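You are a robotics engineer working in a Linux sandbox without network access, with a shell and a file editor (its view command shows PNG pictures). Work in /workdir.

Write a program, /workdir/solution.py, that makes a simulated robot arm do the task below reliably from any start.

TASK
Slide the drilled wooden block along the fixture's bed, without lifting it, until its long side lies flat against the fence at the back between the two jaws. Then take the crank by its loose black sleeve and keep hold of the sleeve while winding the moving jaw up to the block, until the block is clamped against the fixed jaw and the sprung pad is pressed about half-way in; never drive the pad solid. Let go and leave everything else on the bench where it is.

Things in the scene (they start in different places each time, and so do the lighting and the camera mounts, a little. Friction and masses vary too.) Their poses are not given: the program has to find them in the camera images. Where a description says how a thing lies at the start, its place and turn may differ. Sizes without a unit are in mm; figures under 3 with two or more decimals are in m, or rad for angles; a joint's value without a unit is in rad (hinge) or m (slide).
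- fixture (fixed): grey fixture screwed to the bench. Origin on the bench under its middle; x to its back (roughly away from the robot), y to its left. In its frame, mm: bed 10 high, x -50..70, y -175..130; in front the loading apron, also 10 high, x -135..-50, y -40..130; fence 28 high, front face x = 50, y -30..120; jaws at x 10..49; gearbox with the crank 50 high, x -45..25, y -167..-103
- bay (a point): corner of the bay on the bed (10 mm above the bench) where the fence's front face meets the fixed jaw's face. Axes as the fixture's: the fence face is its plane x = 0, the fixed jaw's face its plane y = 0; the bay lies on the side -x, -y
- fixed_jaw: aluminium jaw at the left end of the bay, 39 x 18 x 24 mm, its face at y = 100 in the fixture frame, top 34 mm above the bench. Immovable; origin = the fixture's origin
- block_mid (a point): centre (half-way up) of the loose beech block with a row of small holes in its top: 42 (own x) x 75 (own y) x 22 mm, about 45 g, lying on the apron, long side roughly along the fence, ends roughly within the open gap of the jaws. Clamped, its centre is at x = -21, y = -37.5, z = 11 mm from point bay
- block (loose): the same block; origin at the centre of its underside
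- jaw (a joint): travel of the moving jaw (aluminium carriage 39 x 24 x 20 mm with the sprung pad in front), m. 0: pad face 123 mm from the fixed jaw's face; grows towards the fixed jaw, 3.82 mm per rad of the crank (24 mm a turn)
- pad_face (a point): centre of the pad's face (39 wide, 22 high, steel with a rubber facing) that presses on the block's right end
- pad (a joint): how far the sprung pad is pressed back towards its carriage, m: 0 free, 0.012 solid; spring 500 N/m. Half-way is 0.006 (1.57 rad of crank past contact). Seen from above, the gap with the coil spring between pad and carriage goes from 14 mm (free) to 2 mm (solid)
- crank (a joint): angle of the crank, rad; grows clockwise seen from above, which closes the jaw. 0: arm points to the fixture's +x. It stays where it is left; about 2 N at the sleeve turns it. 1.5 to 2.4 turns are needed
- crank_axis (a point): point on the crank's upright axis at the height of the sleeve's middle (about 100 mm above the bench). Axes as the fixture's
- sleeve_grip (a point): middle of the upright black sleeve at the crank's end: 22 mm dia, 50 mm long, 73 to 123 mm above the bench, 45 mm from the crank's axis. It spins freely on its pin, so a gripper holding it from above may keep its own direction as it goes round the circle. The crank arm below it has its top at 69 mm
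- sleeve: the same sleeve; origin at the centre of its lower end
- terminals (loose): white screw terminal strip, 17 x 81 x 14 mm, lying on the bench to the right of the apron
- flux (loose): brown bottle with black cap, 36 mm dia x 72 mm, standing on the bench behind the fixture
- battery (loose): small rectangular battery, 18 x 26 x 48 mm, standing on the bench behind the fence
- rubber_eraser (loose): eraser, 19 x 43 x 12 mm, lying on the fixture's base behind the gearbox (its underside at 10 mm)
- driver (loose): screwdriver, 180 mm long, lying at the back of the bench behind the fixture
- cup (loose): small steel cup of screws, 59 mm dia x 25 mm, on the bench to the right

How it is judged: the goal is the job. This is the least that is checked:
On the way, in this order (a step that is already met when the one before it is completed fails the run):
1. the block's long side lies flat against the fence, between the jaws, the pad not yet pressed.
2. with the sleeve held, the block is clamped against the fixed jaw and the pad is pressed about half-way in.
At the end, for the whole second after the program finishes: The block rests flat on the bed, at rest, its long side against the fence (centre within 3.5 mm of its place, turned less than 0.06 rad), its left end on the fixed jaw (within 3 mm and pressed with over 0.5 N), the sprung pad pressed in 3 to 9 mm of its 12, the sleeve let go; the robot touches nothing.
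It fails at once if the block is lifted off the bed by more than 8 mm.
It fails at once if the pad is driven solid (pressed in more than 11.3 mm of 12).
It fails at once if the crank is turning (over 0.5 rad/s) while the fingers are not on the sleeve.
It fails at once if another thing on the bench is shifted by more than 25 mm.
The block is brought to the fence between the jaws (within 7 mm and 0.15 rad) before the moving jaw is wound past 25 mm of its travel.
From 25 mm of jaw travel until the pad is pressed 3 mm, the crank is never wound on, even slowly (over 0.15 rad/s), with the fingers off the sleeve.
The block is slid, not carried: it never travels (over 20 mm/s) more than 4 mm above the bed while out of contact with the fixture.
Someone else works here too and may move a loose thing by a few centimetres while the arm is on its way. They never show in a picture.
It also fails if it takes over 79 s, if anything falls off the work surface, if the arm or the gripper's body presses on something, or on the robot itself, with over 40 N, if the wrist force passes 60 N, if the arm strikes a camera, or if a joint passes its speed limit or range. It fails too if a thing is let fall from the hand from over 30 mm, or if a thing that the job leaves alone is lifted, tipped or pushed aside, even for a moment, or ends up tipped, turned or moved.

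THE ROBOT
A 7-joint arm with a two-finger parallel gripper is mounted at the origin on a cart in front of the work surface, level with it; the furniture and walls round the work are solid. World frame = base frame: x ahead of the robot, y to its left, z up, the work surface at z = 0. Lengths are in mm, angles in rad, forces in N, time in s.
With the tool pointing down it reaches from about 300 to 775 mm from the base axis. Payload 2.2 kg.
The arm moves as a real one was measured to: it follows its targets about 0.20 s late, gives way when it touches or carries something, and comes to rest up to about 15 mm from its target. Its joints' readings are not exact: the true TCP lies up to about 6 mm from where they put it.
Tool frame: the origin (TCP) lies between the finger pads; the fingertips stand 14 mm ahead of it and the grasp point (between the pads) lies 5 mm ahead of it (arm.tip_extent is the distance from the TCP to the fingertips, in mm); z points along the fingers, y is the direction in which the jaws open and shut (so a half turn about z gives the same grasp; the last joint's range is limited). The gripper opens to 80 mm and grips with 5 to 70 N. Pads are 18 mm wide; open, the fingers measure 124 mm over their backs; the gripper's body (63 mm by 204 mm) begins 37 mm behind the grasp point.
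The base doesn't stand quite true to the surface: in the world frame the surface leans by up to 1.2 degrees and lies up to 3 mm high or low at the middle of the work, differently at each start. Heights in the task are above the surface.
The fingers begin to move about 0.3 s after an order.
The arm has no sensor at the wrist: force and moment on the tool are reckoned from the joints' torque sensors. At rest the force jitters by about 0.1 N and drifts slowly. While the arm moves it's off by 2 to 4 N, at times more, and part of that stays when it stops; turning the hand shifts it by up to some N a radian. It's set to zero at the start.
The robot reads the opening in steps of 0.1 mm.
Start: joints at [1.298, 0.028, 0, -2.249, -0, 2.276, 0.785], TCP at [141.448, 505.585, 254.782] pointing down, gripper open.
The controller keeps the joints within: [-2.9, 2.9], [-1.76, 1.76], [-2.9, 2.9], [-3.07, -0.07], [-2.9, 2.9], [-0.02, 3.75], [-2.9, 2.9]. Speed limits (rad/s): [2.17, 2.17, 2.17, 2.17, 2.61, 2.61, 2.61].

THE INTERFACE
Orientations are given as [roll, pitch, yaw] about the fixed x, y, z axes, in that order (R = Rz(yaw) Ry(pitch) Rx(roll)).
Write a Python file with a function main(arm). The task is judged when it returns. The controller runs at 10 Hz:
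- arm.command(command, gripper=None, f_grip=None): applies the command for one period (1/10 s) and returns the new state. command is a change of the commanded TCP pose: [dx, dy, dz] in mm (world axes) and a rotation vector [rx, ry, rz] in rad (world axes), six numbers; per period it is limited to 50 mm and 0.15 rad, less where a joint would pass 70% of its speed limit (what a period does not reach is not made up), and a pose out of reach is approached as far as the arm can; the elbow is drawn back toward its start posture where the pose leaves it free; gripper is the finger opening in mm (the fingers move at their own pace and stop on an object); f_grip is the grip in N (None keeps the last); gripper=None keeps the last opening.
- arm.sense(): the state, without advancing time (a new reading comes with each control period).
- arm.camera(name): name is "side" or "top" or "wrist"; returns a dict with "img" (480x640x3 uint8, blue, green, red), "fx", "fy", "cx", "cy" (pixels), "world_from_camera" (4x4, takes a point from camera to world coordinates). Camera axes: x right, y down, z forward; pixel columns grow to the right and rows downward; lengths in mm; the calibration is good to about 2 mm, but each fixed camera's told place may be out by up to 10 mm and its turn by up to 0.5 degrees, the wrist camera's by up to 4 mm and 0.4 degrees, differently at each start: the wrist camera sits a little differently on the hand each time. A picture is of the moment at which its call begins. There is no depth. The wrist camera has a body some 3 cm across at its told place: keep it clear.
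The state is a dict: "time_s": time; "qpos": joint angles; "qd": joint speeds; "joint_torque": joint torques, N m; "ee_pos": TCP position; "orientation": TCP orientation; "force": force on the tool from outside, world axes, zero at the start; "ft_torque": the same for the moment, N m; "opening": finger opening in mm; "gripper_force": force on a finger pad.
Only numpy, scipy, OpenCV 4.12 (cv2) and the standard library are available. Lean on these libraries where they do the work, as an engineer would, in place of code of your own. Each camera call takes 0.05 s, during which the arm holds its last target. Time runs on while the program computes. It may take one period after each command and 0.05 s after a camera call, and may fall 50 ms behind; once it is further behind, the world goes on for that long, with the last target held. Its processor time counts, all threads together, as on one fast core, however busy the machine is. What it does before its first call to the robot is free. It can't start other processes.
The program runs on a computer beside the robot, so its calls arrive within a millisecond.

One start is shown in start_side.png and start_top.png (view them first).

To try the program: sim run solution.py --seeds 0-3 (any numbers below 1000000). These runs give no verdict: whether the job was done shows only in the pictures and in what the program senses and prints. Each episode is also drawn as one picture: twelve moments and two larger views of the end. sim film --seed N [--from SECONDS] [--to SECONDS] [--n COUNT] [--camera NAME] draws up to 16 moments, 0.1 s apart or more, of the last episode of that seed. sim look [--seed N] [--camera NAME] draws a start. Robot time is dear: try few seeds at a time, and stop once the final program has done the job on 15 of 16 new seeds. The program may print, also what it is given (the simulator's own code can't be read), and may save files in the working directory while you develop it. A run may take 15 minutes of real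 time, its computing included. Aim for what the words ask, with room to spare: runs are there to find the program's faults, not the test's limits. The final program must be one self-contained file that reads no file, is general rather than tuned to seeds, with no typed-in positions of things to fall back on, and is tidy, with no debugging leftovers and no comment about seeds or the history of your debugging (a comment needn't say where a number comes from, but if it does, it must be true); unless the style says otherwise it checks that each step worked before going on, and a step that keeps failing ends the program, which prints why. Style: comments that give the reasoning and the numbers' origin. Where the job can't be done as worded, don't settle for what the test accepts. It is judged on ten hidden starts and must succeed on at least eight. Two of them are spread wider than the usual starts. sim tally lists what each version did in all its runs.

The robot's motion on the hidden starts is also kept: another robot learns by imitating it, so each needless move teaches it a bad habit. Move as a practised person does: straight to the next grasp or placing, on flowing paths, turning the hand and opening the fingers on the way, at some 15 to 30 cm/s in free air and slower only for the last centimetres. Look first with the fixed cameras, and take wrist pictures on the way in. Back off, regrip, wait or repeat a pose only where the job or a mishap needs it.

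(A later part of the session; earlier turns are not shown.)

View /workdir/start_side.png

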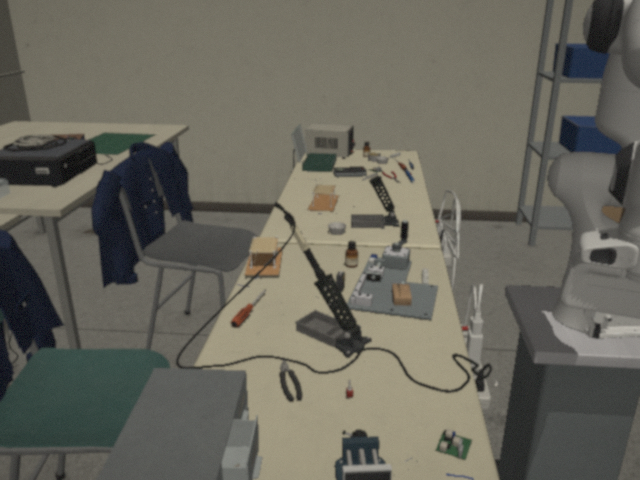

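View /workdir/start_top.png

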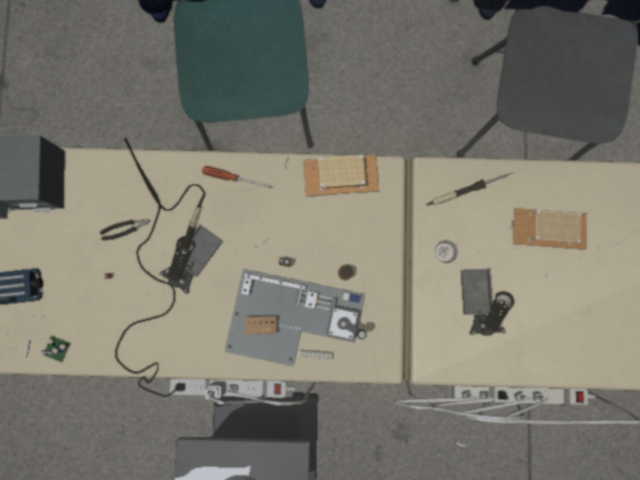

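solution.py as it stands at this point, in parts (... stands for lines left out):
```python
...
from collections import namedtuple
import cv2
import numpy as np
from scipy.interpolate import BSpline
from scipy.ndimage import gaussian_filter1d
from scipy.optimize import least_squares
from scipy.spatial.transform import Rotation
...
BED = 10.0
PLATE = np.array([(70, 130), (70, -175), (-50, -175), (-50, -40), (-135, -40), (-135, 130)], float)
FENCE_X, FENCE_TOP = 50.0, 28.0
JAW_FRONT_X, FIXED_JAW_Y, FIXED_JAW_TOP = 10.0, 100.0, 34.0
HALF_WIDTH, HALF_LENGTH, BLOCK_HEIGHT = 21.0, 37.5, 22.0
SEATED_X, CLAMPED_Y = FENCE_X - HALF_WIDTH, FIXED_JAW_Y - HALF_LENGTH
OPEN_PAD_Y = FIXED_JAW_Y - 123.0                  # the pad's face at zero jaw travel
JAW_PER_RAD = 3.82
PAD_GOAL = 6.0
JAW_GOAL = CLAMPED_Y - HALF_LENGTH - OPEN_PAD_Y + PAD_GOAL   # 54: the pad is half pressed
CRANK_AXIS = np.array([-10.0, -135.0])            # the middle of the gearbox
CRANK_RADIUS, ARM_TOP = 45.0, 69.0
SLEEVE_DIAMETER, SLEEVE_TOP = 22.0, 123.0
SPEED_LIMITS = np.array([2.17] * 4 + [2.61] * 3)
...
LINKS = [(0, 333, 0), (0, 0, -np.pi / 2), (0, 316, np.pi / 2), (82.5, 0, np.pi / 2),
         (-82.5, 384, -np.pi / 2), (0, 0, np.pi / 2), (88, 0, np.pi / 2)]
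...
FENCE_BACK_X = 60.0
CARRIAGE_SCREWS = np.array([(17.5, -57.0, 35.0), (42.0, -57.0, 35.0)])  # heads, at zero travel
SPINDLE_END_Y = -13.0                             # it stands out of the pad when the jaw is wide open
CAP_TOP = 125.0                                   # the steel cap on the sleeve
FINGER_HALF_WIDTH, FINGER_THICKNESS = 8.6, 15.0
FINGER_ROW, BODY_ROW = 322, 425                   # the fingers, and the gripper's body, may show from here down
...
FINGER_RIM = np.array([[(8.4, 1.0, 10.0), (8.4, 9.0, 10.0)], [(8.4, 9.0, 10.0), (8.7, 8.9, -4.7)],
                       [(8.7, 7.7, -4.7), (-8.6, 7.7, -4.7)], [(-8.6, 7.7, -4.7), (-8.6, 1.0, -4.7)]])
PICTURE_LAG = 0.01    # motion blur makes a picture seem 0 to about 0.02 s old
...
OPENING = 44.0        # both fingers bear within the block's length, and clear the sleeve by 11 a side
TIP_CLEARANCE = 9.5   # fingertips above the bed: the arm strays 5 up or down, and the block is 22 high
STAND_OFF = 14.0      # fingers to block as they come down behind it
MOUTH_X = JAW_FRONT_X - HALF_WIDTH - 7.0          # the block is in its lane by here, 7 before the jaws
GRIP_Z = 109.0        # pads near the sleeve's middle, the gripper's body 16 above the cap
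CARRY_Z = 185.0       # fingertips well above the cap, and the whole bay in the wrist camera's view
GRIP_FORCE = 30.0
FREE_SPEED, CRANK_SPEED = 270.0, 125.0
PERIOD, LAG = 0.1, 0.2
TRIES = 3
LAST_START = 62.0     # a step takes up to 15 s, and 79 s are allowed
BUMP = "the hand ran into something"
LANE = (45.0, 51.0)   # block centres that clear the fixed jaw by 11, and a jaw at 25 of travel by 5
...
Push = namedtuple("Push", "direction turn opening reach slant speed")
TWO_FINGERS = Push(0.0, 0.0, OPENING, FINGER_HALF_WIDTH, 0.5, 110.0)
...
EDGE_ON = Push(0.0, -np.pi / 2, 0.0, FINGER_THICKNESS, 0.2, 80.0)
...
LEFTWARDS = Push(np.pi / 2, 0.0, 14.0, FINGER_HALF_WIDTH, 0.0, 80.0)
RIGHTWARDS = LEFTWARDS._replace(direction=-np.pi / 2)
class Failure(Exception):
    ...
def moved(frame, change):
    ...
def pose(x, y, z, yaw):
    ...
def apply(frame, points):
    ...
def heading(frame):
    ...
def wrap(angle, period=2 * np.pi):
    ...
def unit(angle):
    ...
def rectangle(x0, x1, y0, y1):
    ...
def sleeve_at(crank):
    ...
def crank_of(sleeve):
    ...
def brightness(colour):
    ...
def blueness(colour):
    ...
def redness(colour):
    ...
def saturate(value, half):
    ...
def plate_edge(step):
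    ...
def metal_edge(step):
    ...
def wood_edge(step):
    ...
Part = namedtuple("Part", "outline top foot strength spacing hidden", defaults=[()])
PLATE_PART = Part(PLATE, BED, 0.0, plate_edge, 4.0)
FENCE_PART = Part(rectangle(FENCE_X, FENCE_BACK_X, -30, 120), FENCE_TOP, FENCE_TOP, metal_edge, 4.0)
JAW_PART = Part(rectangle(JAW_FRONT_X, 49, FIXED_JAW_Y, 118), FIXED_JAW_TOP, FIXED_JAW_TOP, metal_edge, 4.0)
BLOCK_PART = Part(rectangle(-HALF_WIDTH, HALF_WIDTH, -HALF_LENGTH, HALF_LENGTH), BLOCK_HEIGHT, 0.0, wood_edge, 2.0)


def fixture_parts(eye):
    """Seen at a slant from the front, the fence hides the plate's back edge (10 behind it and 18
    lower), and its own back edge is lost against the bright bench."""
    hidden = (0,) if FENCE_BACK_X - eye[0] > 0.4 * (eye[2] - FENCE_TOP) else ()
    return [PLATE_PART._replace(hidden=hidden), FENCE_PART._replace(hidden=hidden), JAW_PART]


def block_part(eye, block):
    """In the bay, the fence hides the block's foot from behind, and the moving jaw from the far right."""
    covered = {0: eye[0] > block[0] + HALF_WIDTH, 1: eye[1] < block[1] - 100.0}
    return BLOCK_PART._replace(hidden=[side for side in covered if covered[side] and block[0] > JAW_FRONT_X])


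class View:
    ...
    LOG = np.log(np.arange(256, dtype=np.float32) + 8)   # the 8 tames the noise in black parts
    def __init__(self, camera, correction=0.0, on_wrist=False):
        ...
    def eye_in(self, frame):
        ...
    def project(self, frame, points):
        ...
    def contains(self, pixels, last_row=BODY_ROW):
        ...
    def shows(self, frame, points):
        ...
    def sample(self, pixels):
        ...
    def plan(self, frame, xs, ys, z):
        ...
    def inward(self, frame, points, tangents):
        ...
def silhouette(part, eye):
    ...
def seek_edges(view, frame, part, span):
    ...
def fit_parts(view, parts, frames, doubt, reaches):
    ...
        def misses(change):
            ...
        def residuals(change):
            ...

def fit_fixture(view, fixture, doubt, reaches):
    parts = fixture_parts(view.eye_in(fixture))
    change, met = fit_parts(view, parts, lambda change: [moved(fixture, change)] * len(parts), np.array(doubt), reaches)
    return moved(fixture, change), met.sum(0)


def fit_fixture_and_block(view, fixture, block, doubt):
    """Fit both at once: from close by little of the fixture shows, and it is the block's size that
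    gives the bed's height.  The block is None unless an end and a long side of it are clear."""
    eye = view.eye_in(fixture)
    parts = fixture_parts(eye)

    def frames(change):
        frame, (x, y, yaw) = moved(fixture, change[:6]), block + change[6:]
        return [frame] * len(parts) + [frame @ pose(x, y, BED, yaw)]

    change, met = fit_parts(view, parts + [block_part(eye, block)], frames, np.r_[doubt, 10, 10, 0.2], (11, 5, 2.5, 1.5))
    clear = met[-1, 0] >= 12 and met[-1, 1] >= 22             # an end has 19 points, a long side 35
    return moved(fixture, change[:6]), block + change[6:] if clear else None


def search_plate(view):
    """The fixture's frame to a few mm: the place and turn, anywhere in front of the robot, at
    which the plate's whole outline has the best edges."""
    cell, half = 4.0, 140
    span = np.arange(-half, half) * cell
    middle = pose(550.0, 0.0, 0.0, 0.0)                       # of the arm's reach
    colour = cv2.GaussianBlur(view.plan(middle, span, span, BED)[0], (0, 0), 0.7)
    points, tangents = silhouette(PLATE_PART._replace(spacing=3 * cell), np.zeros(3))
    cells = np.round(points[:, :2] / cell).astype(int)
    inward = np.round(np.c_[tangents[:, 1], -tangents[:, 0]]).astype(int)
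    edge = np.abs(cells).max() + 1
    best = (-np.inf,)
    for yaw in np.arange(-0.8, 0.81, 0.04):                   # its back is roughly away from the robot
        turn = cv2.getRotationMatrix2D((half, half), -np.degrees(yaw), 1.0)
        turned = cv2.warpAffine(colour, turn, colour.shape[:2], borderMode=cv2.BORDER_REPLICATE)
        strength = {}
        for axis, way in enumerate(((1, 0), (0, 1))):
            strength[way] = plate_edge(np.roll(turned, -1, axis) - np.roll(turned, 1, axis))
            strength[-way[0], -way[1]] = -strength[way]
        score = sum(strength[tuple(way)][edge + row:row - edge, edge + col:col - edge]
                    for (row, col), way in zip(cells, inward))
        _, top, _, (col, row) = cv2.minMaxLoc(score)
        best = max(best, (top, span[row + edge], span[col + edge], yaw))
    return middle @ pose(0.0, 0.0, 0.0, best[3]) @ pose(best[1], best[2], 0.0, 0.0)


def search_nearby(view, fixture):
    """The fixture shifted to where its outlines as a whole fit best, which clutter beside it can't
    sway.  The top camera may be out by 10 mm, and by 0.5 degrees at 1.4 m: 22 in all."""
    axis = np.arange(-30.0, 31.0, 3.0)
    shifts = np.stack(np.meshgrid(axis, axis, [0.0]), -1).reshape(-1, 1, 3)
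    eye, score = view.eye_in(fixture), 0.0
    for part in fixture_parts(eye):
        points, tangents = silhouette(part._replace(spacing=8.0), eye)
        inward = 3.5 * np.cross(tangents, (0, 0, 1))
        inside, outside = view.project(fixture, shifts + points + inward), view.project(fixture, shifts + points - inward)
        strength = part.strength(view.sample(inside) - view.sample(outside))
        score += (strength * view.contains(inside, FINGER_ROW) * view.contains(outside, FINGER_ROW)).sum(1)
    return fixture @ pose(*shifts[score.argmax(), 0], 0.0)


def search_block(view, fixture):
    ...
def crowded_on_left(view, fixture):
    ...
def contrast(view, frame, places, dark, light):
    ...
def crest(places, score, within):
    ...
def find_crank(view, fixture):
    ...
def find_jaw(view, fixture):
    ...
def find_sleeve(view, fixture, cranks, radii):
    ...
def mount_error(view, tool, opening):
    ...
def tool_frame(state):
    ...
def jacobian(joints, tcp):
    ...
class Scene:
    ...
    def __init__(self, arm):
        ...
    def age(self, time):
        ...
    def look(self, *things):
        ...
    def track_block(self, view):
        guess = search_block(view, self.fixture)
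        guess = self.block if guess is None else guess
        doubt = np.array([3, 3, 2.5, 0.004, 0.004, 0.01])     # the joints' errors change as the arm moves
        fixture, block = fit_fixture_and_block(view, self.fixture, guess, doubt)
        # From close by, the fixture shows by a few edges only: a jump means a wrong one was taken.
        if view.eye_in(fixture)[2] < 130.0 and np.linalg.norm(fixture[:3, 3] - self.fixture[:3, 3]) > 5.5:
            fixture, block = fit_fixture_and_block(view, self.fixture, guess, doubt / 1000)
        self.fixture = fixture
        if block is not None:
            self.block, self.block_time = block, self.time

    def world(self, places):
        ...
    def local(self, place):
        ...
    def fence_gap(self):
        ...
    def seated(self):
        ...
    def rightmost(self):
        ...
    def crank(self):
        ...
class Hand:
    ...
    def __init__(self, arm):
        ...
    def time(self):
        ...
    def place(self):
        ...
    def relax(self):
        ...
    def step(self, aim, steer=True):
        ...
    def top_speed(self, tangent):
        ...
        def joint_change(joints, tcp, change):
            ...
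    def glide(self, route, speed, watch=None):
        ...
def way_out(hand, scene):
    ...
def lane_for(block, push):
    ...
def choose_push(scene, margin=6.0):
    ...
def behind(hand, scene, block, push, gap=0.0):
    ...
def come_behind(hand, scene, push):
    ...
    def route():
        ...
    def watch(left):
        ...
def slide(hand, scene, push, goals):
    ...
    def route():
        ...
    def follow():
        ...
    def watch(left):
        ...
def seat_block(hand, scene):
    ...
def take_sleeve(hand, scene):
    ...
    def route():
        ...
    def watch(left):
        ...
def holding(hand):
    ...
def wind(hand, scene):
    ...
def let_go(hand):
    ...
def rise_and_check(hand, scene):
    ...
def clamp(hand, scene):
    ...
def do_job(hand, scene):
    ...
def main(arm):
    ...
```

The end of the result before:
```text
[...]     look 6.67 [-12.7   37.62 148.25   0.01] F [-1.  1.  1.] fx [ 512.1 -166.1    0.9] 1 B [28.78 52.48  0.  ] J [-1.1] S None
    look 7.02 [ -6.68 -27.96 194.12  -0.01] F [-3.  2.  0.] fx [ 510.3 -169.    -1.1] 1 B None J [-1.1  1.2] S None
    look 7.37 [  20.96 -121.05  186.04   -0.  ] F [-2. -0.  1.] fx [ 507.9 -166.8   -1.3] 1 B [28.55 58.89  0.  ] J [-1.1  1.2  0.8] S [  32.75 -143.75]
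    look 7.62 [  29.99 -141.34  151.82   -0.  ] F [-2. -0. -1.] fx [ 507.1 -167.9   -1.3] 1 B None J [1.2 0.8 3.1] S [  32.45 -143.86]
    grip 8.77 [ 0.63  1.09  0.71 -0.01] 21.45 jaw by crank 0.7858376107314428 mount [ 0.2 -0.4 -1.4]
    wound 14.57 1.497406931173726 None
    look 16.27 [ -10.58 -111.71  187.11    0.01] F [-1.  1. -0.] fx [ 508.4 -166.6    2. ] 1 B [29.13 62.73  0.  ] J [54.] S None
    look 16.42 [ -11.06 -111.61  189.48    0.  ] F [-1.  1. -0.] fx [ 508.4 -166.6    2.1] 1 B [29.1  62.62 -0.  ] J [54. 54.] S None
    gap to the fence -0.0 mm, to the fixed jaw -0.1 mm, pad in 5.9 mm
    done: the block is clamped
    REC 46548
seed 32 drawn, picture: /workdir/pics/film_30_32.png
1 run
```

```bash
cd /workdir; cat > show2.py <<'E'
import sys,pickle,numpy as np,cv2
from solution import *
np.set_printoptions(precision=2, suppress=True, linewidth=200)
O=[]
for tag,ts in (('50124',(18.12,18.97,19.42)),('46548',(4.47,4.82,5.27))):
  log,pics=pickle.load(open('d/rec_%s.pkl'%tag,'rb'))
  class A:
    tip_extent=13.6;i=0
    def sense(s): return pics[min(s.i,len(pics)-1)][2]
    def camera(s,n): s.i+=1;return pics[s.i-1][1]
  a=A();sc=Scene(a)
  while a.i<len(pics):
    st=a.sense();c=pics[a.i][1];p=sc.local(np.r_[st['ee_pos'],st['orientation'][2]])
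    if p[2]<45 and sc.block[0]<p[0]+30 and p[3]<.8:
            e=p[3]<-.8;l=p[3]+(np.pi/2 if e else 0);sc.block=np.r_[p[:2]+(36 if e else 29.6)*unit(l),l]
    elif p[2]<45 and p[3]>.8 and sc.block[1]<p[1]+46: sc.block=np.r_[p[0],p[1]+46,0]
    sc.look('block')
    if min(abs(st['time_s']-t) for t in ts)>.02: continue
    v=View(c,-tool_frame(st)[:3,:3]@sc.mount,True);im=(255*(c['img']/255)**.7).astype(np.uint8);e=v.eye_in(sc.fixture)
    for F,parts,col in ((sc.fixture,fixture_parts(e),(0,0,255)),(sc.fixture@pose(*sc.block[:2],BED,sc.block[2]),[block_part(e,sc.block)],(0,255,0))):
        for p in parts:
            for u in v.project(F,silhouette(p,v.eye_in(F))[0]):
                if abs(u).max()<2000: cv2.circle(im,tuple(u.round().astype(int)),1,col,-1)
    print('%.2f'%st['time_s'],sc.fixture[:3,3],Rotation.from_matrix(sc.fixture[:3,:3]).as_euler('xyz').round(3).tolist(),sc.block,e);O.append(im)
cv2.imwrite('d/t.png',np.vstack([np.hstack(O[i:i+3]) for i in (0,3)]))
E
python3 show2.py
```

View /workdir/d/t.png

```text
18.12 [574.27 -82.07   3.78] [-0.009, 0.004, -0.136] [-27.81  49.99   0.01] [-43.98 -17.42 117.57]
18.97 [577.07 -84.33   3.99] [-0.009, 0.005, -0.135] [27.16 49.34  0.  ] [  8.62 -17.8  113.92]
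19.42 [577.12 -84.41   3.89] [-0.008, 0.006, -0.134] [28.59 49.18 -0.  ] [ 10.05 -17.91 113.29]
4.47 [ 513.25 -164.01    0.7 ] [0.001, -0.004, -0.041] [-52.46  55.45   0.07] [-15.82  75.37 112.4 ]
4.82 [ 508.29 -164.51    1.17] [-0.001, -0.004, -0.039] [-11.43  55.11   0.01] [ 26.02  71.85 113.46]
5.27 [ 513.56 -165.79    1.96] [-0.0, -0.001, -0.038] [23.09 52.42 -0.01] [ 59.43  68.58 110.21]
```

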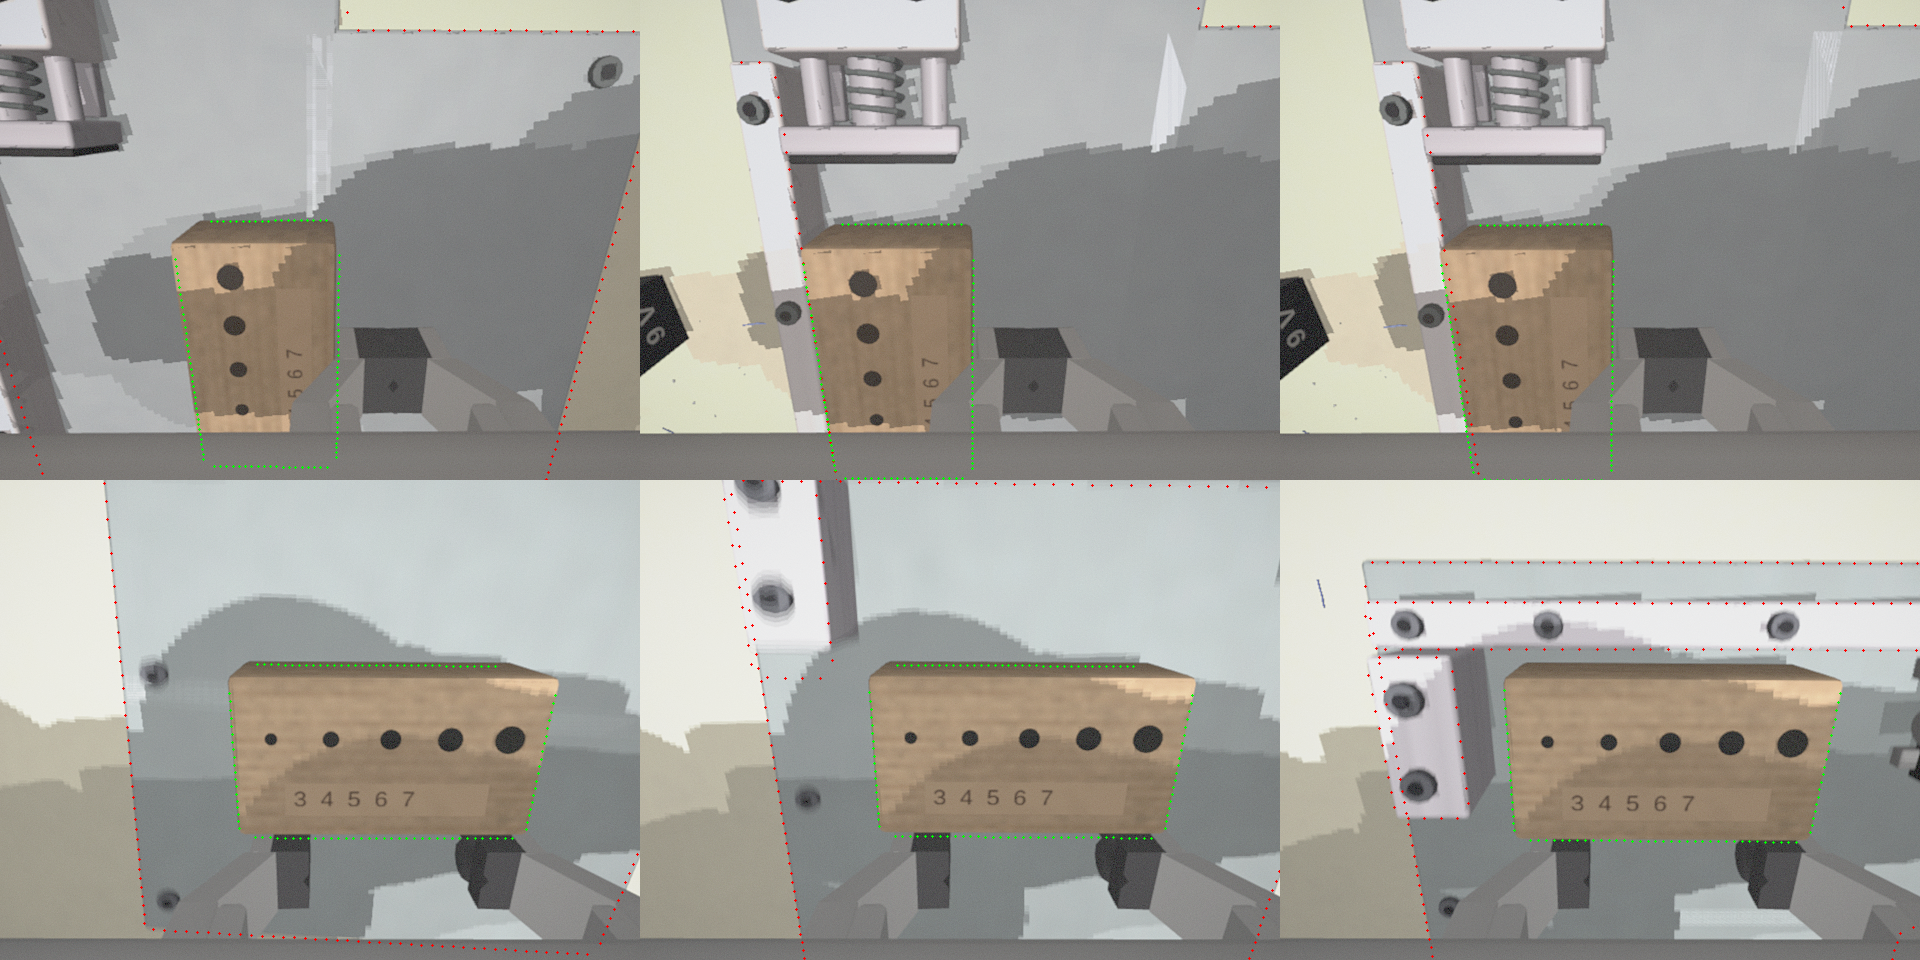

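```bash
cd /workdir; python3 - <<'E'
s=open('solution.py').read()
def rep(a,b):
    global s
    assert s.count(a)>=1,a
    s=s.replace(a,b)
def between(a,b,new):
    global s
    i=s.index(a);j=s.index(b,i);s=s[:i]+new+s[j:]
between("def fixture_parts","def block_part",'''def fixture_parts(eye, block=None):
    """The fixture's parts, less what can't be seen from `eye`."""
    plate, fence = PLATE_PART, FENCE_PART
    # At a slant from the front, the fence hides the plate's back edge (10 behind it and 18 lower),
    # and its own back edge is lost against the bright bench.
    if FENCE_BACK_X - eye[0] > 0.4 * (eye[2] - FENCE_TOP):
        plate, fence = plate._replace(hidden=(0,)), fence._replace(hidden=(0,))
        if block is not None and block[0] > JAW_FRONT_X:      # the block, 4 higher, hides the fence in turn
            fence = fence._replace(outline=np.minimum(fence.outline, (np.inf, block[1] - HALF_LENGTH)), hidden=(0, 3))
    return [plate, fence, JAW_PART]


''')
between("def fit_fixture_and_block","def search_plate",'''def fit_fixture_and_block(view, fixture, block, doubt):
    """Fit both at once: from close by little of the fixture shows, and it is the block's size that
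    gives the bed's height.  Returns the fixture, the points met on it, and the block, which is
    None unless an end and a long side of it are clear."""
    eye = view.eye_in(fixture)
    parts = fixture_parts(eye, block)

    def frames(change):
        frame, (x, y, yaw) = moved(fixture, change[:6]), block + change[6:]
        return [frame] * len(parts) + [frame @ pose(x, y, BED, yaw)]

    change, met = fit_parts(view, parts + [block_part(eye, block)], frames,
                            np.r_[doubt, 10, 10, 0.2], (11, 5, 2.5, 1.5))
    clear = met[-1, 0] >= 12 and met[-1, 1] >= 22             # an end has 19 points, a long side 35
    return moved(fixture, change[:6]), met[:-1].sum(0), block + change[6:] if clear else None


''')
between("        fixture, block = fit_fixture_and_block(view, self.fixture, guess, doubt)\n","        self.fixture = fixture\n        if block",'''        fixture, met, block = fit_fixture_and_block(view, self.fixture, guess, doubt)
        # A jump in x that few points on the sides along y bear out, or the other way round, is a
        # shadow taken for an edge.
        jump = np.abs(apply(np.linalg.inv(self.fixture), fixture[:3, 3])[:2])
        if np.any((jump > 2.5) & (met[::-1] < 12)) or (view.eye_in(fixture)[2] < 130.0 and jump.max() > 6.0):
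            fixture, _, block = fit_fixture_and_block(view, self.fixture, guess, doubt / 1000)
''')
rep('''        # A jump in x that few points on the sides along y bear out, or the other way round, is a
        # shadow taken for an edge.
''','''        # A jump that few points bear out, or a large one from close by, is a shadow taken for an edge.
''')
rep('''0.5 degrees at 1.4 m: 22 in all."""
    axis = np.arange(-30.0, 31.0, 3.0)''','''0.5 degrees at 1.4 m, and the hand by 6."""
    axis = np.arange(-36.0, 37.0, 3.0)''')
open('solution.py','w').write(s)
E
python3 show2.py; cat solution.py | sed -n '1,95p;395,$p'; awk 'length>120{print FILENAME": "FNR" "length}' solution.py
```

```text
18.12 [574.27 -82.07   3.78] [-0.009, 0.004, -0.136] [-27.81  49.99   0.01] [-43.98 -17.42 117.57]
18.97 [574.27 -82.07   3.78] [-0.009, 0.004, -0.136] [30.31 47.56  0.  ] [ 11.79 -19.69 114.12]
19.42 [574.27 -82.07   3.78] [-0.009, 0.004, -0.136] [31.72 47.32 -0.  ] [ 13.4  -19.87 113.37]
4.47 [ 513.25 -164.01    0.7 ] [0.001, -0.004, -0.041] [-52.46  55.45   0.07] [-15.82  75.37 112.4 ]
4.82 [ 513.25 -164.01    0.7 ] [0.001, -0.004, -0.041] [-16.64  54.34   0.01] [ 20.96  71.38 113.82]
5.27 [ 513.57 -165.79    1.9 ] [0.001, -0.001, -0.038] [23.08 52.41 -0.01] [ 59.42  68.66 110.21]
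"""Slide the block to the fixture's fence, then crank the jaw until the pad is half pressed.

The top camera finds the fixture, the block and the crank well enough to set off.  Wrist
pictures taken on the way refine them relative to the hand, which cancels the errors of the
joint readings.  The block is pushed with both fingertips, one near each end, so that it follows
the hand and ends square to the fence.  The pad's spring is too weak to be felt at the crank
(3 N * 3.82 mm/rad / 45 mm = 0.25 N), so the winding is counted off from the jaw's place in the
pictures, and the result is checked in a last picture.

Units: mm, rad, N, s.  Places are in the fixture's frame unless they are said to be in the world's.
"""
from collections import namedtuple

import cv2
import numpy as np
from scipy.interpolate import BSpline
from scipy.ndimage import gaussian_filter1d
from scipy.optimize import least_squares
from scipy.spatial.transform import Rotation

# Geometry from the task's description.  Outlines run clockwise seen from above.
BED = 10.0
PLATE = np.array([(70, 130), (70, -175), (-50, -175), (-50, -40), (-135, -40), (-135, 130)], float)
FENCE_X, FENCE_TOP = 50.0, 28.0
JAW_FRONT_X, FIXED_JAW_Y, FIXED_JAW_TOP = 10.0, 100.0, 34.0
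HALF_WIDTH, HALF_LENGTH, BLOCK_HEIGHT = 21.0, 37.5, 22.0
SEATED_X, CLAMPED_Y = FENCE_X - HALF_WIDTH, FIXED_JAW_Y - HALF_LENGTH
OPEN_PAD_Y = FIXED_JAW_Y - 123.0                  # the pad's face at zero jaw travel
JAW_PER_RAD = 3.82
PAD_GOAL = 6.0
JAW_GOAL = CLAMPED_Y - HALF_LENGTH - OPEN_PAD_Y + PAD_GOAL   # 54: the pad is half pressed
CRANK_AXIS = np.array([-10.0, -135.0])            # the middle of the gearbox
CRANK_RADIUS, ARM_TOP = 45.0, 69.0
SLEEVE_DIAMETER, SLEEVE_TOP = 22.0, 123.0
SPEED_LIMITS = np.array([2.17] * 4 + [2.61] * 3)

# The arm is a Franka Panda; its published (modified) Denavit-Hartenberg a, d, alpha.
LINKS = [(0, 333, 0), (0, 0, -np.pi / 2), (0, 316, np.pi / 2), (82.5, 0, np.pi / 2),
         (-82.5, 384, -np.pi / 2), (0, 0, np.pi / 2), (88, 0, np.pi / 2)]

# Measured in wrist pictures.
FENCE_BACK_X = 60.0
CARRIAGE_SCREWS = np.array([(17.5, -57.0, 35.0), (42.0, -57.0, 35.0)])  # heads, at zero travel
SPINDLE_END_Y = -13.0                             # it stands out of the pad when the jaw is wide open
CAP_TOP = 125.0                                   # the steel cap on the sleeve
FINGER_HALF_WIDTH, FINGER_THICKNESS = 8.6, 15.0
FINGER_ROW, BODY_ROW = 322, 425                   # the fingers, and the gripper's body, may show from here down
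# Edges of a finger's black pad, as tool x, distance behind the gripping face, tool z.
FINGER_RIM = np.array([[(8.4, 1.0, 10.0), (8.4, 9.0, 10.0)], [(8.4, 9.0, 10.0), (8.7, 8.9, -4.7)],
                       [(8.7, 7.7, -4.7), (-8.6, 7.7, -4.7)], [(-8.6, 7.7, -4.7), (-8.6, 1.0, -4.7)]])
PICTURE_LAG = 0.01    # motion blur makes a picture seem 0 to about 0.02 s old

# Choices.
OPENING = 44.0        # both fingers bear within the block's length, and clear the sleeve by 11 a side
TIP_CLEARANCE = 9.5   # fingertips above the bed: the arm strays 5 up or down, and the block is 22 high
STAND_OFF = 14.0      # fingers to block as they come down behind it
MOUTH_X = JAW_FRONT_X - HALF_WIDTH - 7.0          # the block is in its lane by here, 7 before the jaws
GRIP_Z = 109.0        # pads near the sleeve's middle, the gripper's body 16 above the cap
CARRY_Z = 185.0       # fingertips well above the cap, and the whole bay in the wrist camera's view
GRIP_FORCE = 30.0
FREE_SPEED, CRANK_SPEED = 270.0, 125.0
PERIOD, LAG = 0.1, 0.2
TRIES = 3
LAST_START = 62.0     # a step takes up to 15 s, and 79 s are allowed
BUMP = "the hand ran into something"
LANE = (45.0, 51.0)   # block centres that clear the fixed jaw by 11, and a jaw at 25 of travel by 5

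# A way of pushing: the direction in which the block is to go, the hand's turn from that direction,
# the fingers' opening, the distance from the TCP to the block's face, the sideways motion per
# forward motion that the contact is trusted to give, and the speed.
Push = namedtuple("Push", "direction turn opening reach slant speed")
TWO_FINGERS = Push(0.0, 0.0, OPENING, FINGER_HALF_WIDTH, 0.5, 110.0)
# With the back of the shut fingers: less steady, but the gripper's body takes 63 across, not 204.
# Of the two quarter turns, this one puts the wrist camera on the right.
EDGE_ON = Push(0.0, -np.pi / 2, 0.0, FINGER_THICKNESS, 0.2, 80.0)
# On an end of the block, with both fingers within its width.
LEFTWARDS = Push(np.pi / 2, 0.0, 14.0, FINGER_HALF_WIDTH, 0.0, 80.0)
RIGHTWARDS = LEFTWARDS._replace(direction=-np.pi / 2)


class Failure(Exception):
    """A step that can't be made to work."""


def moved(frame, change):
    """The frame shifted by change[:3] and turned by change[3:], in its own axes."""
    step = np.eye(4)
    step[:3, :3] = cv2.Rodrigues(change[3:])[0]
    step[:3, 3] = change[:3]
    return frame @ step


def pose(x, y, z, yaw):
    return moved(np.eye(4), np.array([x, y, z, 0.0, 0.0, yaw]))

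    partners, from -1 to 1.  Pairs out of view count as 0."""
    dark, light = view.project(frame, places[:, None] + dark), view.project(frame, places[:, None] + light)
    step = brightness(view.sample(light) - view.sample(dark))
    return (saturate(step, 0.25) * view.contains(light)).mean(1)


def crest(places, score, within):
    """The middle of the score's highest crest, which is steadier than its very top, and that top."""
    top = score.argmax()
    near = np.linalg.norm(places - places[top], axis=1) < within
    return places[near & (score >= score[top] - 0.12 * abs(score[top]))].mean(0), score[top]


def find_crank(view, fixture):
    """The crank's angle in a distant picture, from its dark arm on the gearbox's bright lid."""
    cranks = np.arange(0.0, 2 * np.pi, 0.02)
    arm = np.outer(np.tile(np.linspace(16.0, 28.0, 6), 2), (1, 0, 0))
    lid = arm + np.outer(np.repeat((-13.0, 13.0), 6), (0, 1, 0))
    score = [contrast(view, fixture @ pose(*CRANK_AXIS, ARM_TOP, -crank), np.zeros((1, 3)), arm, lid)[0]
             for crank in cranks]
    return crank_of(crest(sleeve_at(cranks), np.array(score), 20.0)[0])


def find_jaw(view, fixture):
    """The jaw's travel, from the two dark screw heads (8 across) on the carriage, or None."""
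    shifts = np.outer(np.arange(-6.0, JAW_GOAL + 8.0, 0.2), (0, 1, 0))
    if not view.shows(fixture, CARRIAGE_SCREWS + shifts[[0, -1], None]):
        return None                                           # with the screws out of view, something else might win
    rim = np.c_[unit(np.arange(16) * np.pi / 8), np.zeros(16)]
    scores = [contrast(view, fixture, shifts + screw, 2.6 * rim, 5.4 * rim) for screw in CARRIAGE_SCREWS]
    shift, score = crest(shifts, np.minimum(*scores), 3.0)
    return shift[1] if score > 0.4 else None


def find_sleeve(view, fixture, cranks, radii):
    """(x, y) of the sleeve, sought at the given crank angles and radii, or None.

    Its black body is darker than what lies to either side of it, and than its steel cap.
    """
    places = (CRANK_AXIS + radii[:, None, None] * unit(-cranks)).reshape(-1, 2)
    sight = view.eye_in(fixture)[:2] - places.mean(0)
    bearing = np.arctan2(sight[1], sight[0])
    black, aside = SLEEVE_DIAMETER / 2 - 1.4, 2.8             # pairs straddle each edge evenly
    flanks = unit(bearing + np.repeat((-np.pi / 2, np.pi / 2), 8))
    heights = np.tile(np.linspace(SLEEVE_TOP - 40, SLEEVE_TOP - 2, 8), 2)
    rim = unit(bearing + np.linspace(-1.5, 1.5, 16))          # the cap hides the far half of the rim
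    dark = np.r_[np.c_[black * flanks, heights], np.c_[black * rim, np.full(16, SLEEVE_TOP)]]
    light = np.r_[np.c_[(black + aside) * flanks, heights], np.c_[(black - aside) * rim, np.full(16, CAP_TOP)]]
    place, score = crest(places, contrast(view, fixture, np.c_[places, np.zeros(len(places))], dark, light), 5.0)
    return place if score > 0.45 else None


def mount_error(view, tool, opening):
    """How far the finger pads appear from where they are, in the tool's axes: the wrist
    camera's told place is out by just that much.  Zero if the pads aren't clear."""
    points, tangents = [], []
    for side in (1, -1):
        for a, b in (FINGER_RIM + (0, opening / 2, 0)) * (1, side, 1):
            for share in np.linspace(0.15, 0.85, 6):
                points.append(a + share * (b - a))
                tangents.append(side * (b - a) / 10)
    points = np.array(points)
    normals = view.inward(tool, points, np.array(tangents))[1]
    best = np.zeros(3)
    for reach, count, width in ((4.8, 13, 2.5), (0.8, 9, 1.0)):   # the told place is within 4 mm
        axis = np.linspace(-reach, reach, count)
        shifts = best + np.stack(np.meshgrid(axis, axis, axis), -1).reshape(-1, 3)
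        pixels = view.project(tool, points + shifts[:, None])
        step = brightness(view.sample(pixels - width * normals) - view.sample(pixels + width * normals))
        score = saturate(step, 0.3).mean(1)
        best = shifts[score.argmax()]
    return best if score.max() > 0.3 else np.zeros(3)


def tool_frame(state):
    frame = np.eye(4)
    frame[:3, :3] = Rotation.from_euler("xyz", state["orientation"]).as_matrix()
    frame[:3, 3] = state["ee_pos"]
    return frame


def jacobian(joints, tcp):
    """The TCP's velocity and the tool's spin (rows) for unit speed of each joint (columns)."""
    frame, columns = np.eye(4), []
    for (a, d, alpha), angle in zip(LINKS, joints):
        frame = moved(frame, np.array([a, 0, 0, alpha, 0, 0.0])) @ pose(0.0, 0.0, d, angle)
        columns.append(np.r_[np.cross(frame[:3, 2], tcp - frame[:3, 3]), frame[:3, 2]])
    return np.transpose(columns)


class Scene:
    """What is known of the fixture (a frame in the world) and of the things on it."""

    def __init__(self, arm):
        self.arm = arm
        state = arm.sense()
        top, wrist = View(arm.camera("top")), View(arm.camera("wrist"))
        self.mount = mount_error(wrist, tool_frame(state), state["opening"])
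        self.rough, met = fit_fixture(top, search_plate(top), (5, 5, 0.5, 0.002, 0.002, 0.05), (10, 4))
        if met.sum() < 140:                                   # of some 340 on the outlines
            raise Failure("the fixture is not in the top picture")
        self.fixture, self.locked = self.rough, False         # locked: well seen by the wrist camera
        self.block = search_block(top, self.fixture)
        if self.block is None:
            raise Failure("the block is not on the fixture")
        self.sleeve = sleeve_at(find_crank(top, self.fixture))
        self.crowded = crowded_on_left(top, self.fixture)
        self.jaws = []                                        # readings since the crank last moved
        self.time = self.block_time = self.sleeve_time = -np.inf   # of the last wrist picture, and sightings

    def age(self, time):
        return self.arm.sense()["time_s"] - time

    def look(self, *things):
        """Refit the fixture in a wrist picture, then those of the things named that are in view."""
        state = self.arm.sense()
        self.time = state["time_s"]
        velocity = jacobian(state["qpos"], state["ee_pos"])[:3] @ state["qd"]
        view = View(self.arm.camera("wrist"), -tool_frame(state)[:3, :3] @ self.mount - PICTURE_LAG * velocity, on_wrist=True)
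        if not self.locked:
            fixture, met = fit_fixture(view, search_nearby(view, self.rough), (4, 4, 4, 0.012, 0.012, 0.025), (7, 4, 2))
            if met.min() < 12:
                return
            self.fixture, self.locked = fixture, met.min() >= 20
        if "block" in things and view.shows(self.fixture, (*self.block[:2], BED + BLOCK_HEIGHT)):
            self.track_block(view)
        else:   # the fixture alone often shows too little to tell height from a shift, so the height is held
            self.fixture = fit_fixture(view, self.fixture, (3, 3, 0.5, 0.004, 0.004, 0.01), (8, 3, 1.5))[0]
        if "jaw" in things:
            jaw = find_jaw(view, self.fixture)
            if jaw is not None:
                self.jaws.append(jaw)
        if "sleeve" in things and view.shows(self.fixture, (*self.sleeve, CAP_TOP)):
            sleeve = find_sleeve(view, self.fixture, crank_of(self.sleeve) + np.arange(-0.4, 0.4, 0.012),
                                 CRANK_RADIUS + np.arange(-4.0, 4.1, 0.5))
            if sleeve is not None:
                self.sleeve, self.sleeve_time = sleeve, self.time

    def track_block(self, view):
        guess = search_block(view, self.fixture)
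        guess = self.block if guess is None else guess
        doubt = np.array([3, 3, 2.5, 0.004, 0.004, 0.01])     # the joints' errors change as the arm moves
        fixture, met, block = fit_fixture_and_block(view, self.fixture, guess, doubt)
        # A jump that few points bear out, or a large one from close by, is a shadow taken for an edge.
        jump = np.abs(apply(np.linalg.inv(self.fixture), fixture[:3, 3])[:2])
        if np.any((jump > 2.5) & (met[::-1] < 12)) or (view.eye_in(fixture)[2] < 130.0 and jump.max() > 6.0):
            fixture, _, block = fit_fixture_and_block(view, self.fixture, guess, doubt / 1000)
        self.fixture = fixture
        if block is not None:
            self.block, self.block_time = block, self.time

    def world(self, places):
        """Hand places (x, y, z, yaw) from the fixture's frame into the world's."""
        places = np.asarray(places, float)
        return np.concatenate([apply(self.fixture, places[..., :3]), places[..., 3:] + heading(self.fixture)], -1)

    def local(self, place):
        return np.r_[apply(np.linalg.inv(self.fixture), place[:3]), place[3] - heading(self.fixture)]

    def fence_gap(self):
        """The wider of the gaps between the block's back corners and the fence."""
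        return SEATED_X - self.block[0] + HALF_LENGTH * abs(self.block[2])

    def seated(self):
        return self.fence_gap() < 2.5 and self.block[1] < CLAMPED_Y + 2.5

    def rightmost(self):
        """The y of a block that would just graze the moving jaw before it is wound.  The crank
        starts 1.5 to 2.4 turns short of its goal, so its angle alone tells the jaw's travel."""
        middle = JAW_GOAL / JAW_PER_RAD - 1.95 * 2 * np.pi
        travel = (middle + wrap(crank_of(self.sleeve) - middle)) * JAW_PER_RAD
        return max(OPEN_PAD_Y + travel, SPINDLE_END_Y) + HALF_LENGTH

    def crank(self):
< truncated lines 276-323 >
...elf.place, -limit, limit)
            # At speed the miss comes and goes with the motion, so little of it is learnt.
            gain = 0.2 / (1.0 + (np.linalg.norm(self.aim[:3] - due[:3]) / 15.0) ** 2)
            self.trim = np.clip(self.trim + gain * self.miss, -limit, limit)

    def top_speed(self, tangent):
        """The speed along `tangent` that takes a joint to 40% of its limit.  The controller drops
        whatever passes 70%, and the step after a picture is half as long again."""
        def joint_change(joints, tcp, change):
            return np.linalg.pinv(jacobian(joints, tcp)) @ np.r_[change[:3], 0.0, 0.0, change[3]]

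        ahead = self.state["qpos"] + joint_change(self.state["qpos"], self.place[:3], self.aim - self.place)
        return 0.4 / (np.abs(joint_change(ahead, self.aim[:3], tangent) / SPEED_LIMITS).max() + 1e-6)

    def glide(self, route, speed, watch=None):
        """Follow a smooth curve from here along the control points `route()`, easing in and out.

        `watch(distance left)` is called every period; it may take pictures, or give a reason to
        stop.  The route is asked for afresh each time and its changes are blended in.  Returns
        None on arrival, or else why the hand stopped.
        """
        start = self.aim
        shares = np.linspace(0.0, 1.0, 200)
        weights = np.array([1, 1, 1, 220])     # mm per radian: at full speed the turning stays within limits
        share, pace, blend, left = 0.0, 0.0, np.zeros(4), np.inf
        while share < 1.0 or np.linalg.norm(blend[:3]) > 1.0:
            trouble = watch(left) if watch and share > 0.0 else None
            if trouble:
                return trouble
            controls = np.vstack([start, route()])
            curve = BSpline(np.r_[0, 0, np.linspace(0, 1, len(controls) - 1), 1, 1], controls, 2)
            lengths = np.r_[0, np.linalg.norm(np.diff(curve(shares), axis=0) * weights, axis=1).cumsum()]
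            blend = 0.55 * (self.aim - curve(share))
            done = np.interp(share, shares, lengths)
            tangent = (curve(np.interp(done + 20.0, lengths, shares)) - curve(share)) / 20.0
            period = PERIOD + min(self.arm.sense()["time_s"] - self.time, 0.05)   # a picture takes time
            braking = 12.0 + np.sqrt(2 * 220.0 * max(lengths[-1] - done - 3.0, 0.0))
            pace = min(speed, pace + 450.0 * period, braking, max(self.top_speed(tangent), 50.0))
            done += pace * period
            share, left = np.interp(done, lengths, shares), max(lengths[-1] - done, 0.0)
            self.step(curve(share) + blend)
            if np.linalg.norm(self.state["force"]) > 17.0:    # well over the reading's errors
                self.relax()
                for _ in range(3):
                    self.step(self.aim, steer=False)
                return BUMP
        return None


# ---------------------------------------------------------------------------------- the job
# Each step returns None if it worked, or else what went wrong.

def way_out(hand, scene):
    """Control points that take the hand up clear of whatever it is at.

    From the block it draws well back first: fingers that rise while touching would flick the
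    block's edge up, and the arm loses some 6 mm on reversing and drifts forward as it rises.
    """
    x, y, z, yaw = scene.local(hand.place)
    if z > CARRY_Z - 30.0:
        return []
    hand.relax()
    if z > GRIP_Z - 30.0:
        return [(x, y, SLEEVE_TOP + 30.0, yaw), (x, y, CARRY_Z, yaw)]
    away = (x, y) - scene.block[:2]
    back = (x, y) + 26.0 * away / np.linalg.norm(away)
    return [(*back, z + 2.0, yaw), (*back, z + 45.0, yaw), (*back, CARRY_Z, yaw)]


def lane_for(block, push):
    """The y nearest to the lane that a slanting push can reach before the jaws."""
    room = push.slant * max(MOUTH_X - block[0], 0.0)
    return block[1] + np.clip(np.clip(block[1], *LANE) - block[1], -room, room)


def choose_push(scene, margin=6.0):
    """Straight for the fence, unless the block must first go sideways to miss a jaw by `margin`."""
    push = EDGE_ON if scene.crowded else TWO_FINGERS
    if scene.block[0] > JAW_FRONT_X - HALF_WIDTH + 5.0:       # it is between them already
        return push
    y = lane_for(scene.block, push)
    return RIGHTWARDS if y > CLAMPED_Y - margin else LEFTWARDS if y < scene.rightmost() + margin else push


def behind(hand, scene, block, push, gap=0.0):
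    """The hand's place, square to the face that is pushed and `gap` short of it."""
    line = block[2] + push.direction
    place = block[:2] - ((HALF_LENGTH if push.direction else HALF_WIDTH) + push.reach + gap) * unit(line)
    # The last joint is at 0.785 plus the hand's bearing from the base less its yaw, and stops at 2.9.
    x, y, _ = apply(scene.fixture, (*place, 0.0))
    yaw = max(line + push.turn, np.arctan2(y, x) - heading(scene.fixture) - 2.0)
    return np.r_[place, BED + TIP_CLEARANCE + hand.arm.tip_extent, yaw]


def come_behind(hand, scene, push):
    """Swing over and come down behind the block, watching it on the way in case it is moved."""
    out, start = way_out(hand, scene), hand.aim
    began = hand.time

    def route():
        end = behind(hand, scene, scene.block, push, STAND_OFF)
        way_in = scene.world([*out, (*end[:2], CARRY_Z, end[3]), end])
        if out:
            return way_in
        # Stay high, have most of the turn done early, and bow outwards: a straight line would
        # fold the arm up close to its base.
        middle = start + (0.55, 0.55, 0.15, 0.75) * (way_in[-1] - start)
        middle[:2] *= max(1.0, min(450.0, np.hypot(*start[:2])) / np.hypot(*middle[:2]))
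        return [middle, *way_in]

    def watch(left):
        if scene.local(hand.place)[2] > GRIP_Z:               # nothing is in the fingers' way up here
            hand.opening = push.opening
        if left < 260.0 and scene.age(scene.time) > (0.3 if left > 80.0 else 0.2):
            scene.look("block")
        if push not in (choose_push(scene, 3.0), choose_push(scene, 9.0)):   # no dithering in a close case
            return "the block is not where it was"
        if left < 40.0 and not (scene.locked and scene.block_time > began):
            return "the block was not seen on the way down"
        return None

    return hand.glide(route, FREE_SPEED, watch)


def slide(hand, scene, push, goals):
    """Push the block along the (x, y) of `goals`, squaring it on the first stretch, and make up
    for its slipping across the fingers."""
    first, across, slip = scene.block, unit(push.direction + np.pi / 2), 0.0
    depth = (HALF_LENGTH if push.direction else HALF_WIDTH) + push.reach

    def route():
        blocks = [first] + [np.r_[goal - slip * across, 0.0] for goal in goals]
        return scene.world([behind(hand, scene, block, push) for block in blocks])

    def follow():
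        """Look at the block, expecting it in front of the fingers once they have reached it."""
        nonlocal slip
        place = scene.local(hand.place)
        line = place[3] - push.turn
        if (scene.block[:2] - place[:2]) @ unit(line) < depth:
            centre = place[:2] + depth * unit(line) + slip * unit(line + np.pi / 2)
            scene.block = np.r_[centre, line - push.direction]
        scene.look("block")
        if scene.block_time == scene.time:
            place = scene.local(hand.place)
            slip = (scene.block[:2] - place[:2]) @ unit(scene.block[2] + push.direction + np.pi / 2)

    def watch(left):
        if left > 10.0 and scene.age(scene.time) > 0.3:
            follow()
        # The push is steady only while the block's centre lies between the outermost contacts.
        return "the block slipped off the fingers" if abs(slip) > push.opening / 2 + FINGER_HALF_WIDTH else None

    trouble = hand.glide(route, push.speed, watch)
    if not trouble:
        hand.step(hand.aim)
    follow()
    return trouble


def seat_block(hand, scene):
    """One push: to the fence, or sideways into line with the bay."""
    push = choose_push(scene)
    trouble = come_behind(hand, scene, push)
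    if trouble:
        return trouble
    x, lane = scene.block[0], lane_for(scene.block, push)
    if push.direction:
        return slide(hand, scene, push, [(x, np.mean(LANE))])
    xs = [MOUTH_X, MOUTH_X + 8.0] if x < MOUTH_X - 4.0 else [(x + SEATED_X) / 2]
    forward, free_force = np.r_[unit(heading(scene.fixture)), 0.0], hand.state["force"]
    trouble = slide(hand, scene, push, [(x, lane) for x in (*xs, SEATED_X + 1.0)])
    if trouble and not scene.seated():
        return trouble
    for _ in range(8):        # the arm gives about 2 mm per N, so these 12 mm press with a few N only
        felt = (free_force - hand.state["force"]) @ forward > 3.5
        if scene.block_time == scene.time and scene.fence_gap() < (2.5 if felt else 1.0):
            break
        hand.step(hand.aim + np.r_[1.5 * forward, 0.0], steer=False)
        scene.look("block")
    if scene.age(scene.block_time) > 1.0:
        return "the block was not seen at the fence"
    return None if scene.seated() else "the block did not reach the fence"


def take_sleeve(hand, scene):
    """Cross to the sleeve, checking the block and reading the jaw on the way, and grip it."""
    out = way_out(hand, scene) or [scene.local(hand.aim)]
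    began, seated = hand.time, [True]

    def route():
        return scene.world(out + [(*scene.sleeve, z, 0.0) for z in (CARRY_Z, SLEEVE_TOP + 25.0, GRIP_Z)])

    def watch(left):
        z = scene.local(hand.place)[2]
        if z > GRIP_Z:
            hand.opening = OPENING
        # Lower down, the gripper's body hides the cap.
        if z > SLEEVE_TOP and scene.age(scene.time) > (0.3 if left > 60.0 else 0.2):
            scene.look("block", "jaw", "sleeve")
            if scene.block_time == scene.time:
                seated.append(scene.seated())
        if left < 40.0:                                       # the fingertips near the cap
            if not any(seated[-2:]):                          # one blurred picture may mislead
                return "the block has left the fence"
            if scene.sleeve_time < began or scene.crank() is None:
                return "the sleeve or the jaw was not seen"
        return None

    trouble = hand.glide(route, FREE_SPEED, watch)
    if trouble:
        return trouble
    # The last millimetres close slowly, so that the finger that touches first can't kick the crank.
    for opening in (29.0, 26.0, 24.0, 22.0, 20.0, 0.0, 0.0, 0.0, 0.0, 0.0, 0.0, 0.0):
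        hand.opening = opening
        hand.step(hand.aim, steer=hand.state["opening"] > 26.0)
        if holding(hand):
            return None
    return "the fingers missed the sleeve"


def holding(hand):
    return abs(hand.state["opening"] - SLEEVE_DIAMETER) < 2.5 and hand.state["gripper_force"] > GRIP_FORCE / 2


def wind(hand, scene):
    """Lead the sleeve round its circle until the crank, read from the hand's place, is at its goal."""
    crank = lead = scene.crank()
    goal = JAW_GOAL / JAW_PER_RAD
    way = np.sign(goal - crank)
    hand.relax()
    offset = scene.local(hand.place) - np.r_[sleeve_at(crank), 0.0, 0.0]   # as the sleeve was gripped
    rest_force, pace, turning = hand.state["force"], 0.0, 0.0
    deadline = hand.time + 3.0 + abs(goal - crank) * 2 * CRANK_RADIUS / CRANK_SPEED
    scene.jaws, trouble = [], None
    while not trouble:
        # Friction makes the crank trail the hand's aim by a varying angle, so the pace is set by
        # what will be left once the arm's lag has run out.
        left = way * (goal - crank - turning * LAG)
        if left < 0.0 and way * (goal - crank) < 0.15:        # 0.15 rad is 0.6 mm of the pad
            break
        pace = min(CRANK_SPEED / CRANK_RADIUS, pace + 0.7, 0.6 + 2.5 * max(left, 0.0))
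        lead = np.clip(lead + way * pace * PERIOD, crank - 1.4, crank + 1.4)
        hand.step(scene.world(np.r_[sleeve_at(lead), 0.0, 0.0] + offset), steer=False)
        turned = wrap(crank_of(scene.local(hand.place) - offset) - crank)
        crank, turning = crank + turned, turned / PERIOD
        if not holding(hand):
            trouble = "the sleeve slipped from the fingers"
        elif hand.time > deadline or np.linalg.norm(hand.state["force"] - rest_force) > 35.0:
            trouble = "the crank is stuck"
    scene.sleeve = sleeve_at(crank)
    return trouble


def let_go(hand):
    """Unload the arm and open the fingers; in the 0.3 s before they move, the crank comes to rest."""
    hand.relax()
    hand.opening = OPENING
    for _ in range(10):
        hand.step(hand.aim, steer=False)
        if hand.state["opening"] > SLEEVE_DIAMETER + 4.0:
            break


def rise_and_check(hand, scene):
    """Rise from the sleeve to where the bay is in view, and see that the block is clamped."""
    out = way_out(hand, scene) or [scene.local(hand.aim)]
    began = hand.time
    trouble = hand.glide(lambda: scene.world(out + [(out[-1][0], -110.0, CARRY_Z + 10.0, 0.0)]), FREE_SPEED)
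    if trouble:
        return trouble
    for _ in range(5):
        hand.step(hand.aim, steer=False)
        scene.look("block", "jaw")
        if scene.block_time > began and len(scene.jaws) >= 2:
            break
    else:
        return "the block or the jaw was not seen after winding"
    pad = OPEN_PAD_Y + np.median(scene.jaws) - (scene.block[1] - HALF_LENGTH)
    jaw_gap = CLAMPED_Y - scene.block[1]
    print(f"gap to the fence {scene.fence_gap():.1f} mm, to the fixed jaw {jaw_gap:.1f} mm, pad in {pad:.1f} mm")
    if not scene.seated() or abs(jaw_gap) > 2.5 or abs(pad - PAD_GOAL) > 2.5:
        return "the block is not clamped as it should be"
    return None


def clamp(hand, scene):
    trouble = take_sleeve(hand, scene) or wind(hand, scene)
    if hand.opening < OPENING:
        let_go(hand)
    return trouble or rise_and_check(hand, scene)


def do_job(hand, scene):
    """Do whichever step the scene calls for, until the block is clamped or a step keeps failing."""
    failures = {seat_block: 0, clamp: 0}
    while hand.time < LAST_START:
        step = clamp if scene.seated() else seat_block
        trouble = step(hand, scene)
        if trouble:
            print(f"{hand.time:.1f} s: {trouble}")
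            failures[step] += 1
            scene.crowded |= step is seat_block and trouble == BUMP
            if failures[step] == TRIES:
                raise Failure(trouble)
        elif step is clamp:
            return
    raise Failure("no time is left")


def main(arm):
    hand = scene = None
    try:
        scene = Scene(arm)
        hand = Hand(arm)
        do_job(hand, scene)
        print("done: the block is clamped")
    except Failure as reason:
        print(f"gave up: {reason}")
        out = way_out(hand, scene) if hand else []
        if out:
            hand.glide(lambda: scene.world(out), FREE_SPEED)
solution.py: 245 123
solution.py: 283 122
solution.py: 355 122
solution.py: 513 126
```

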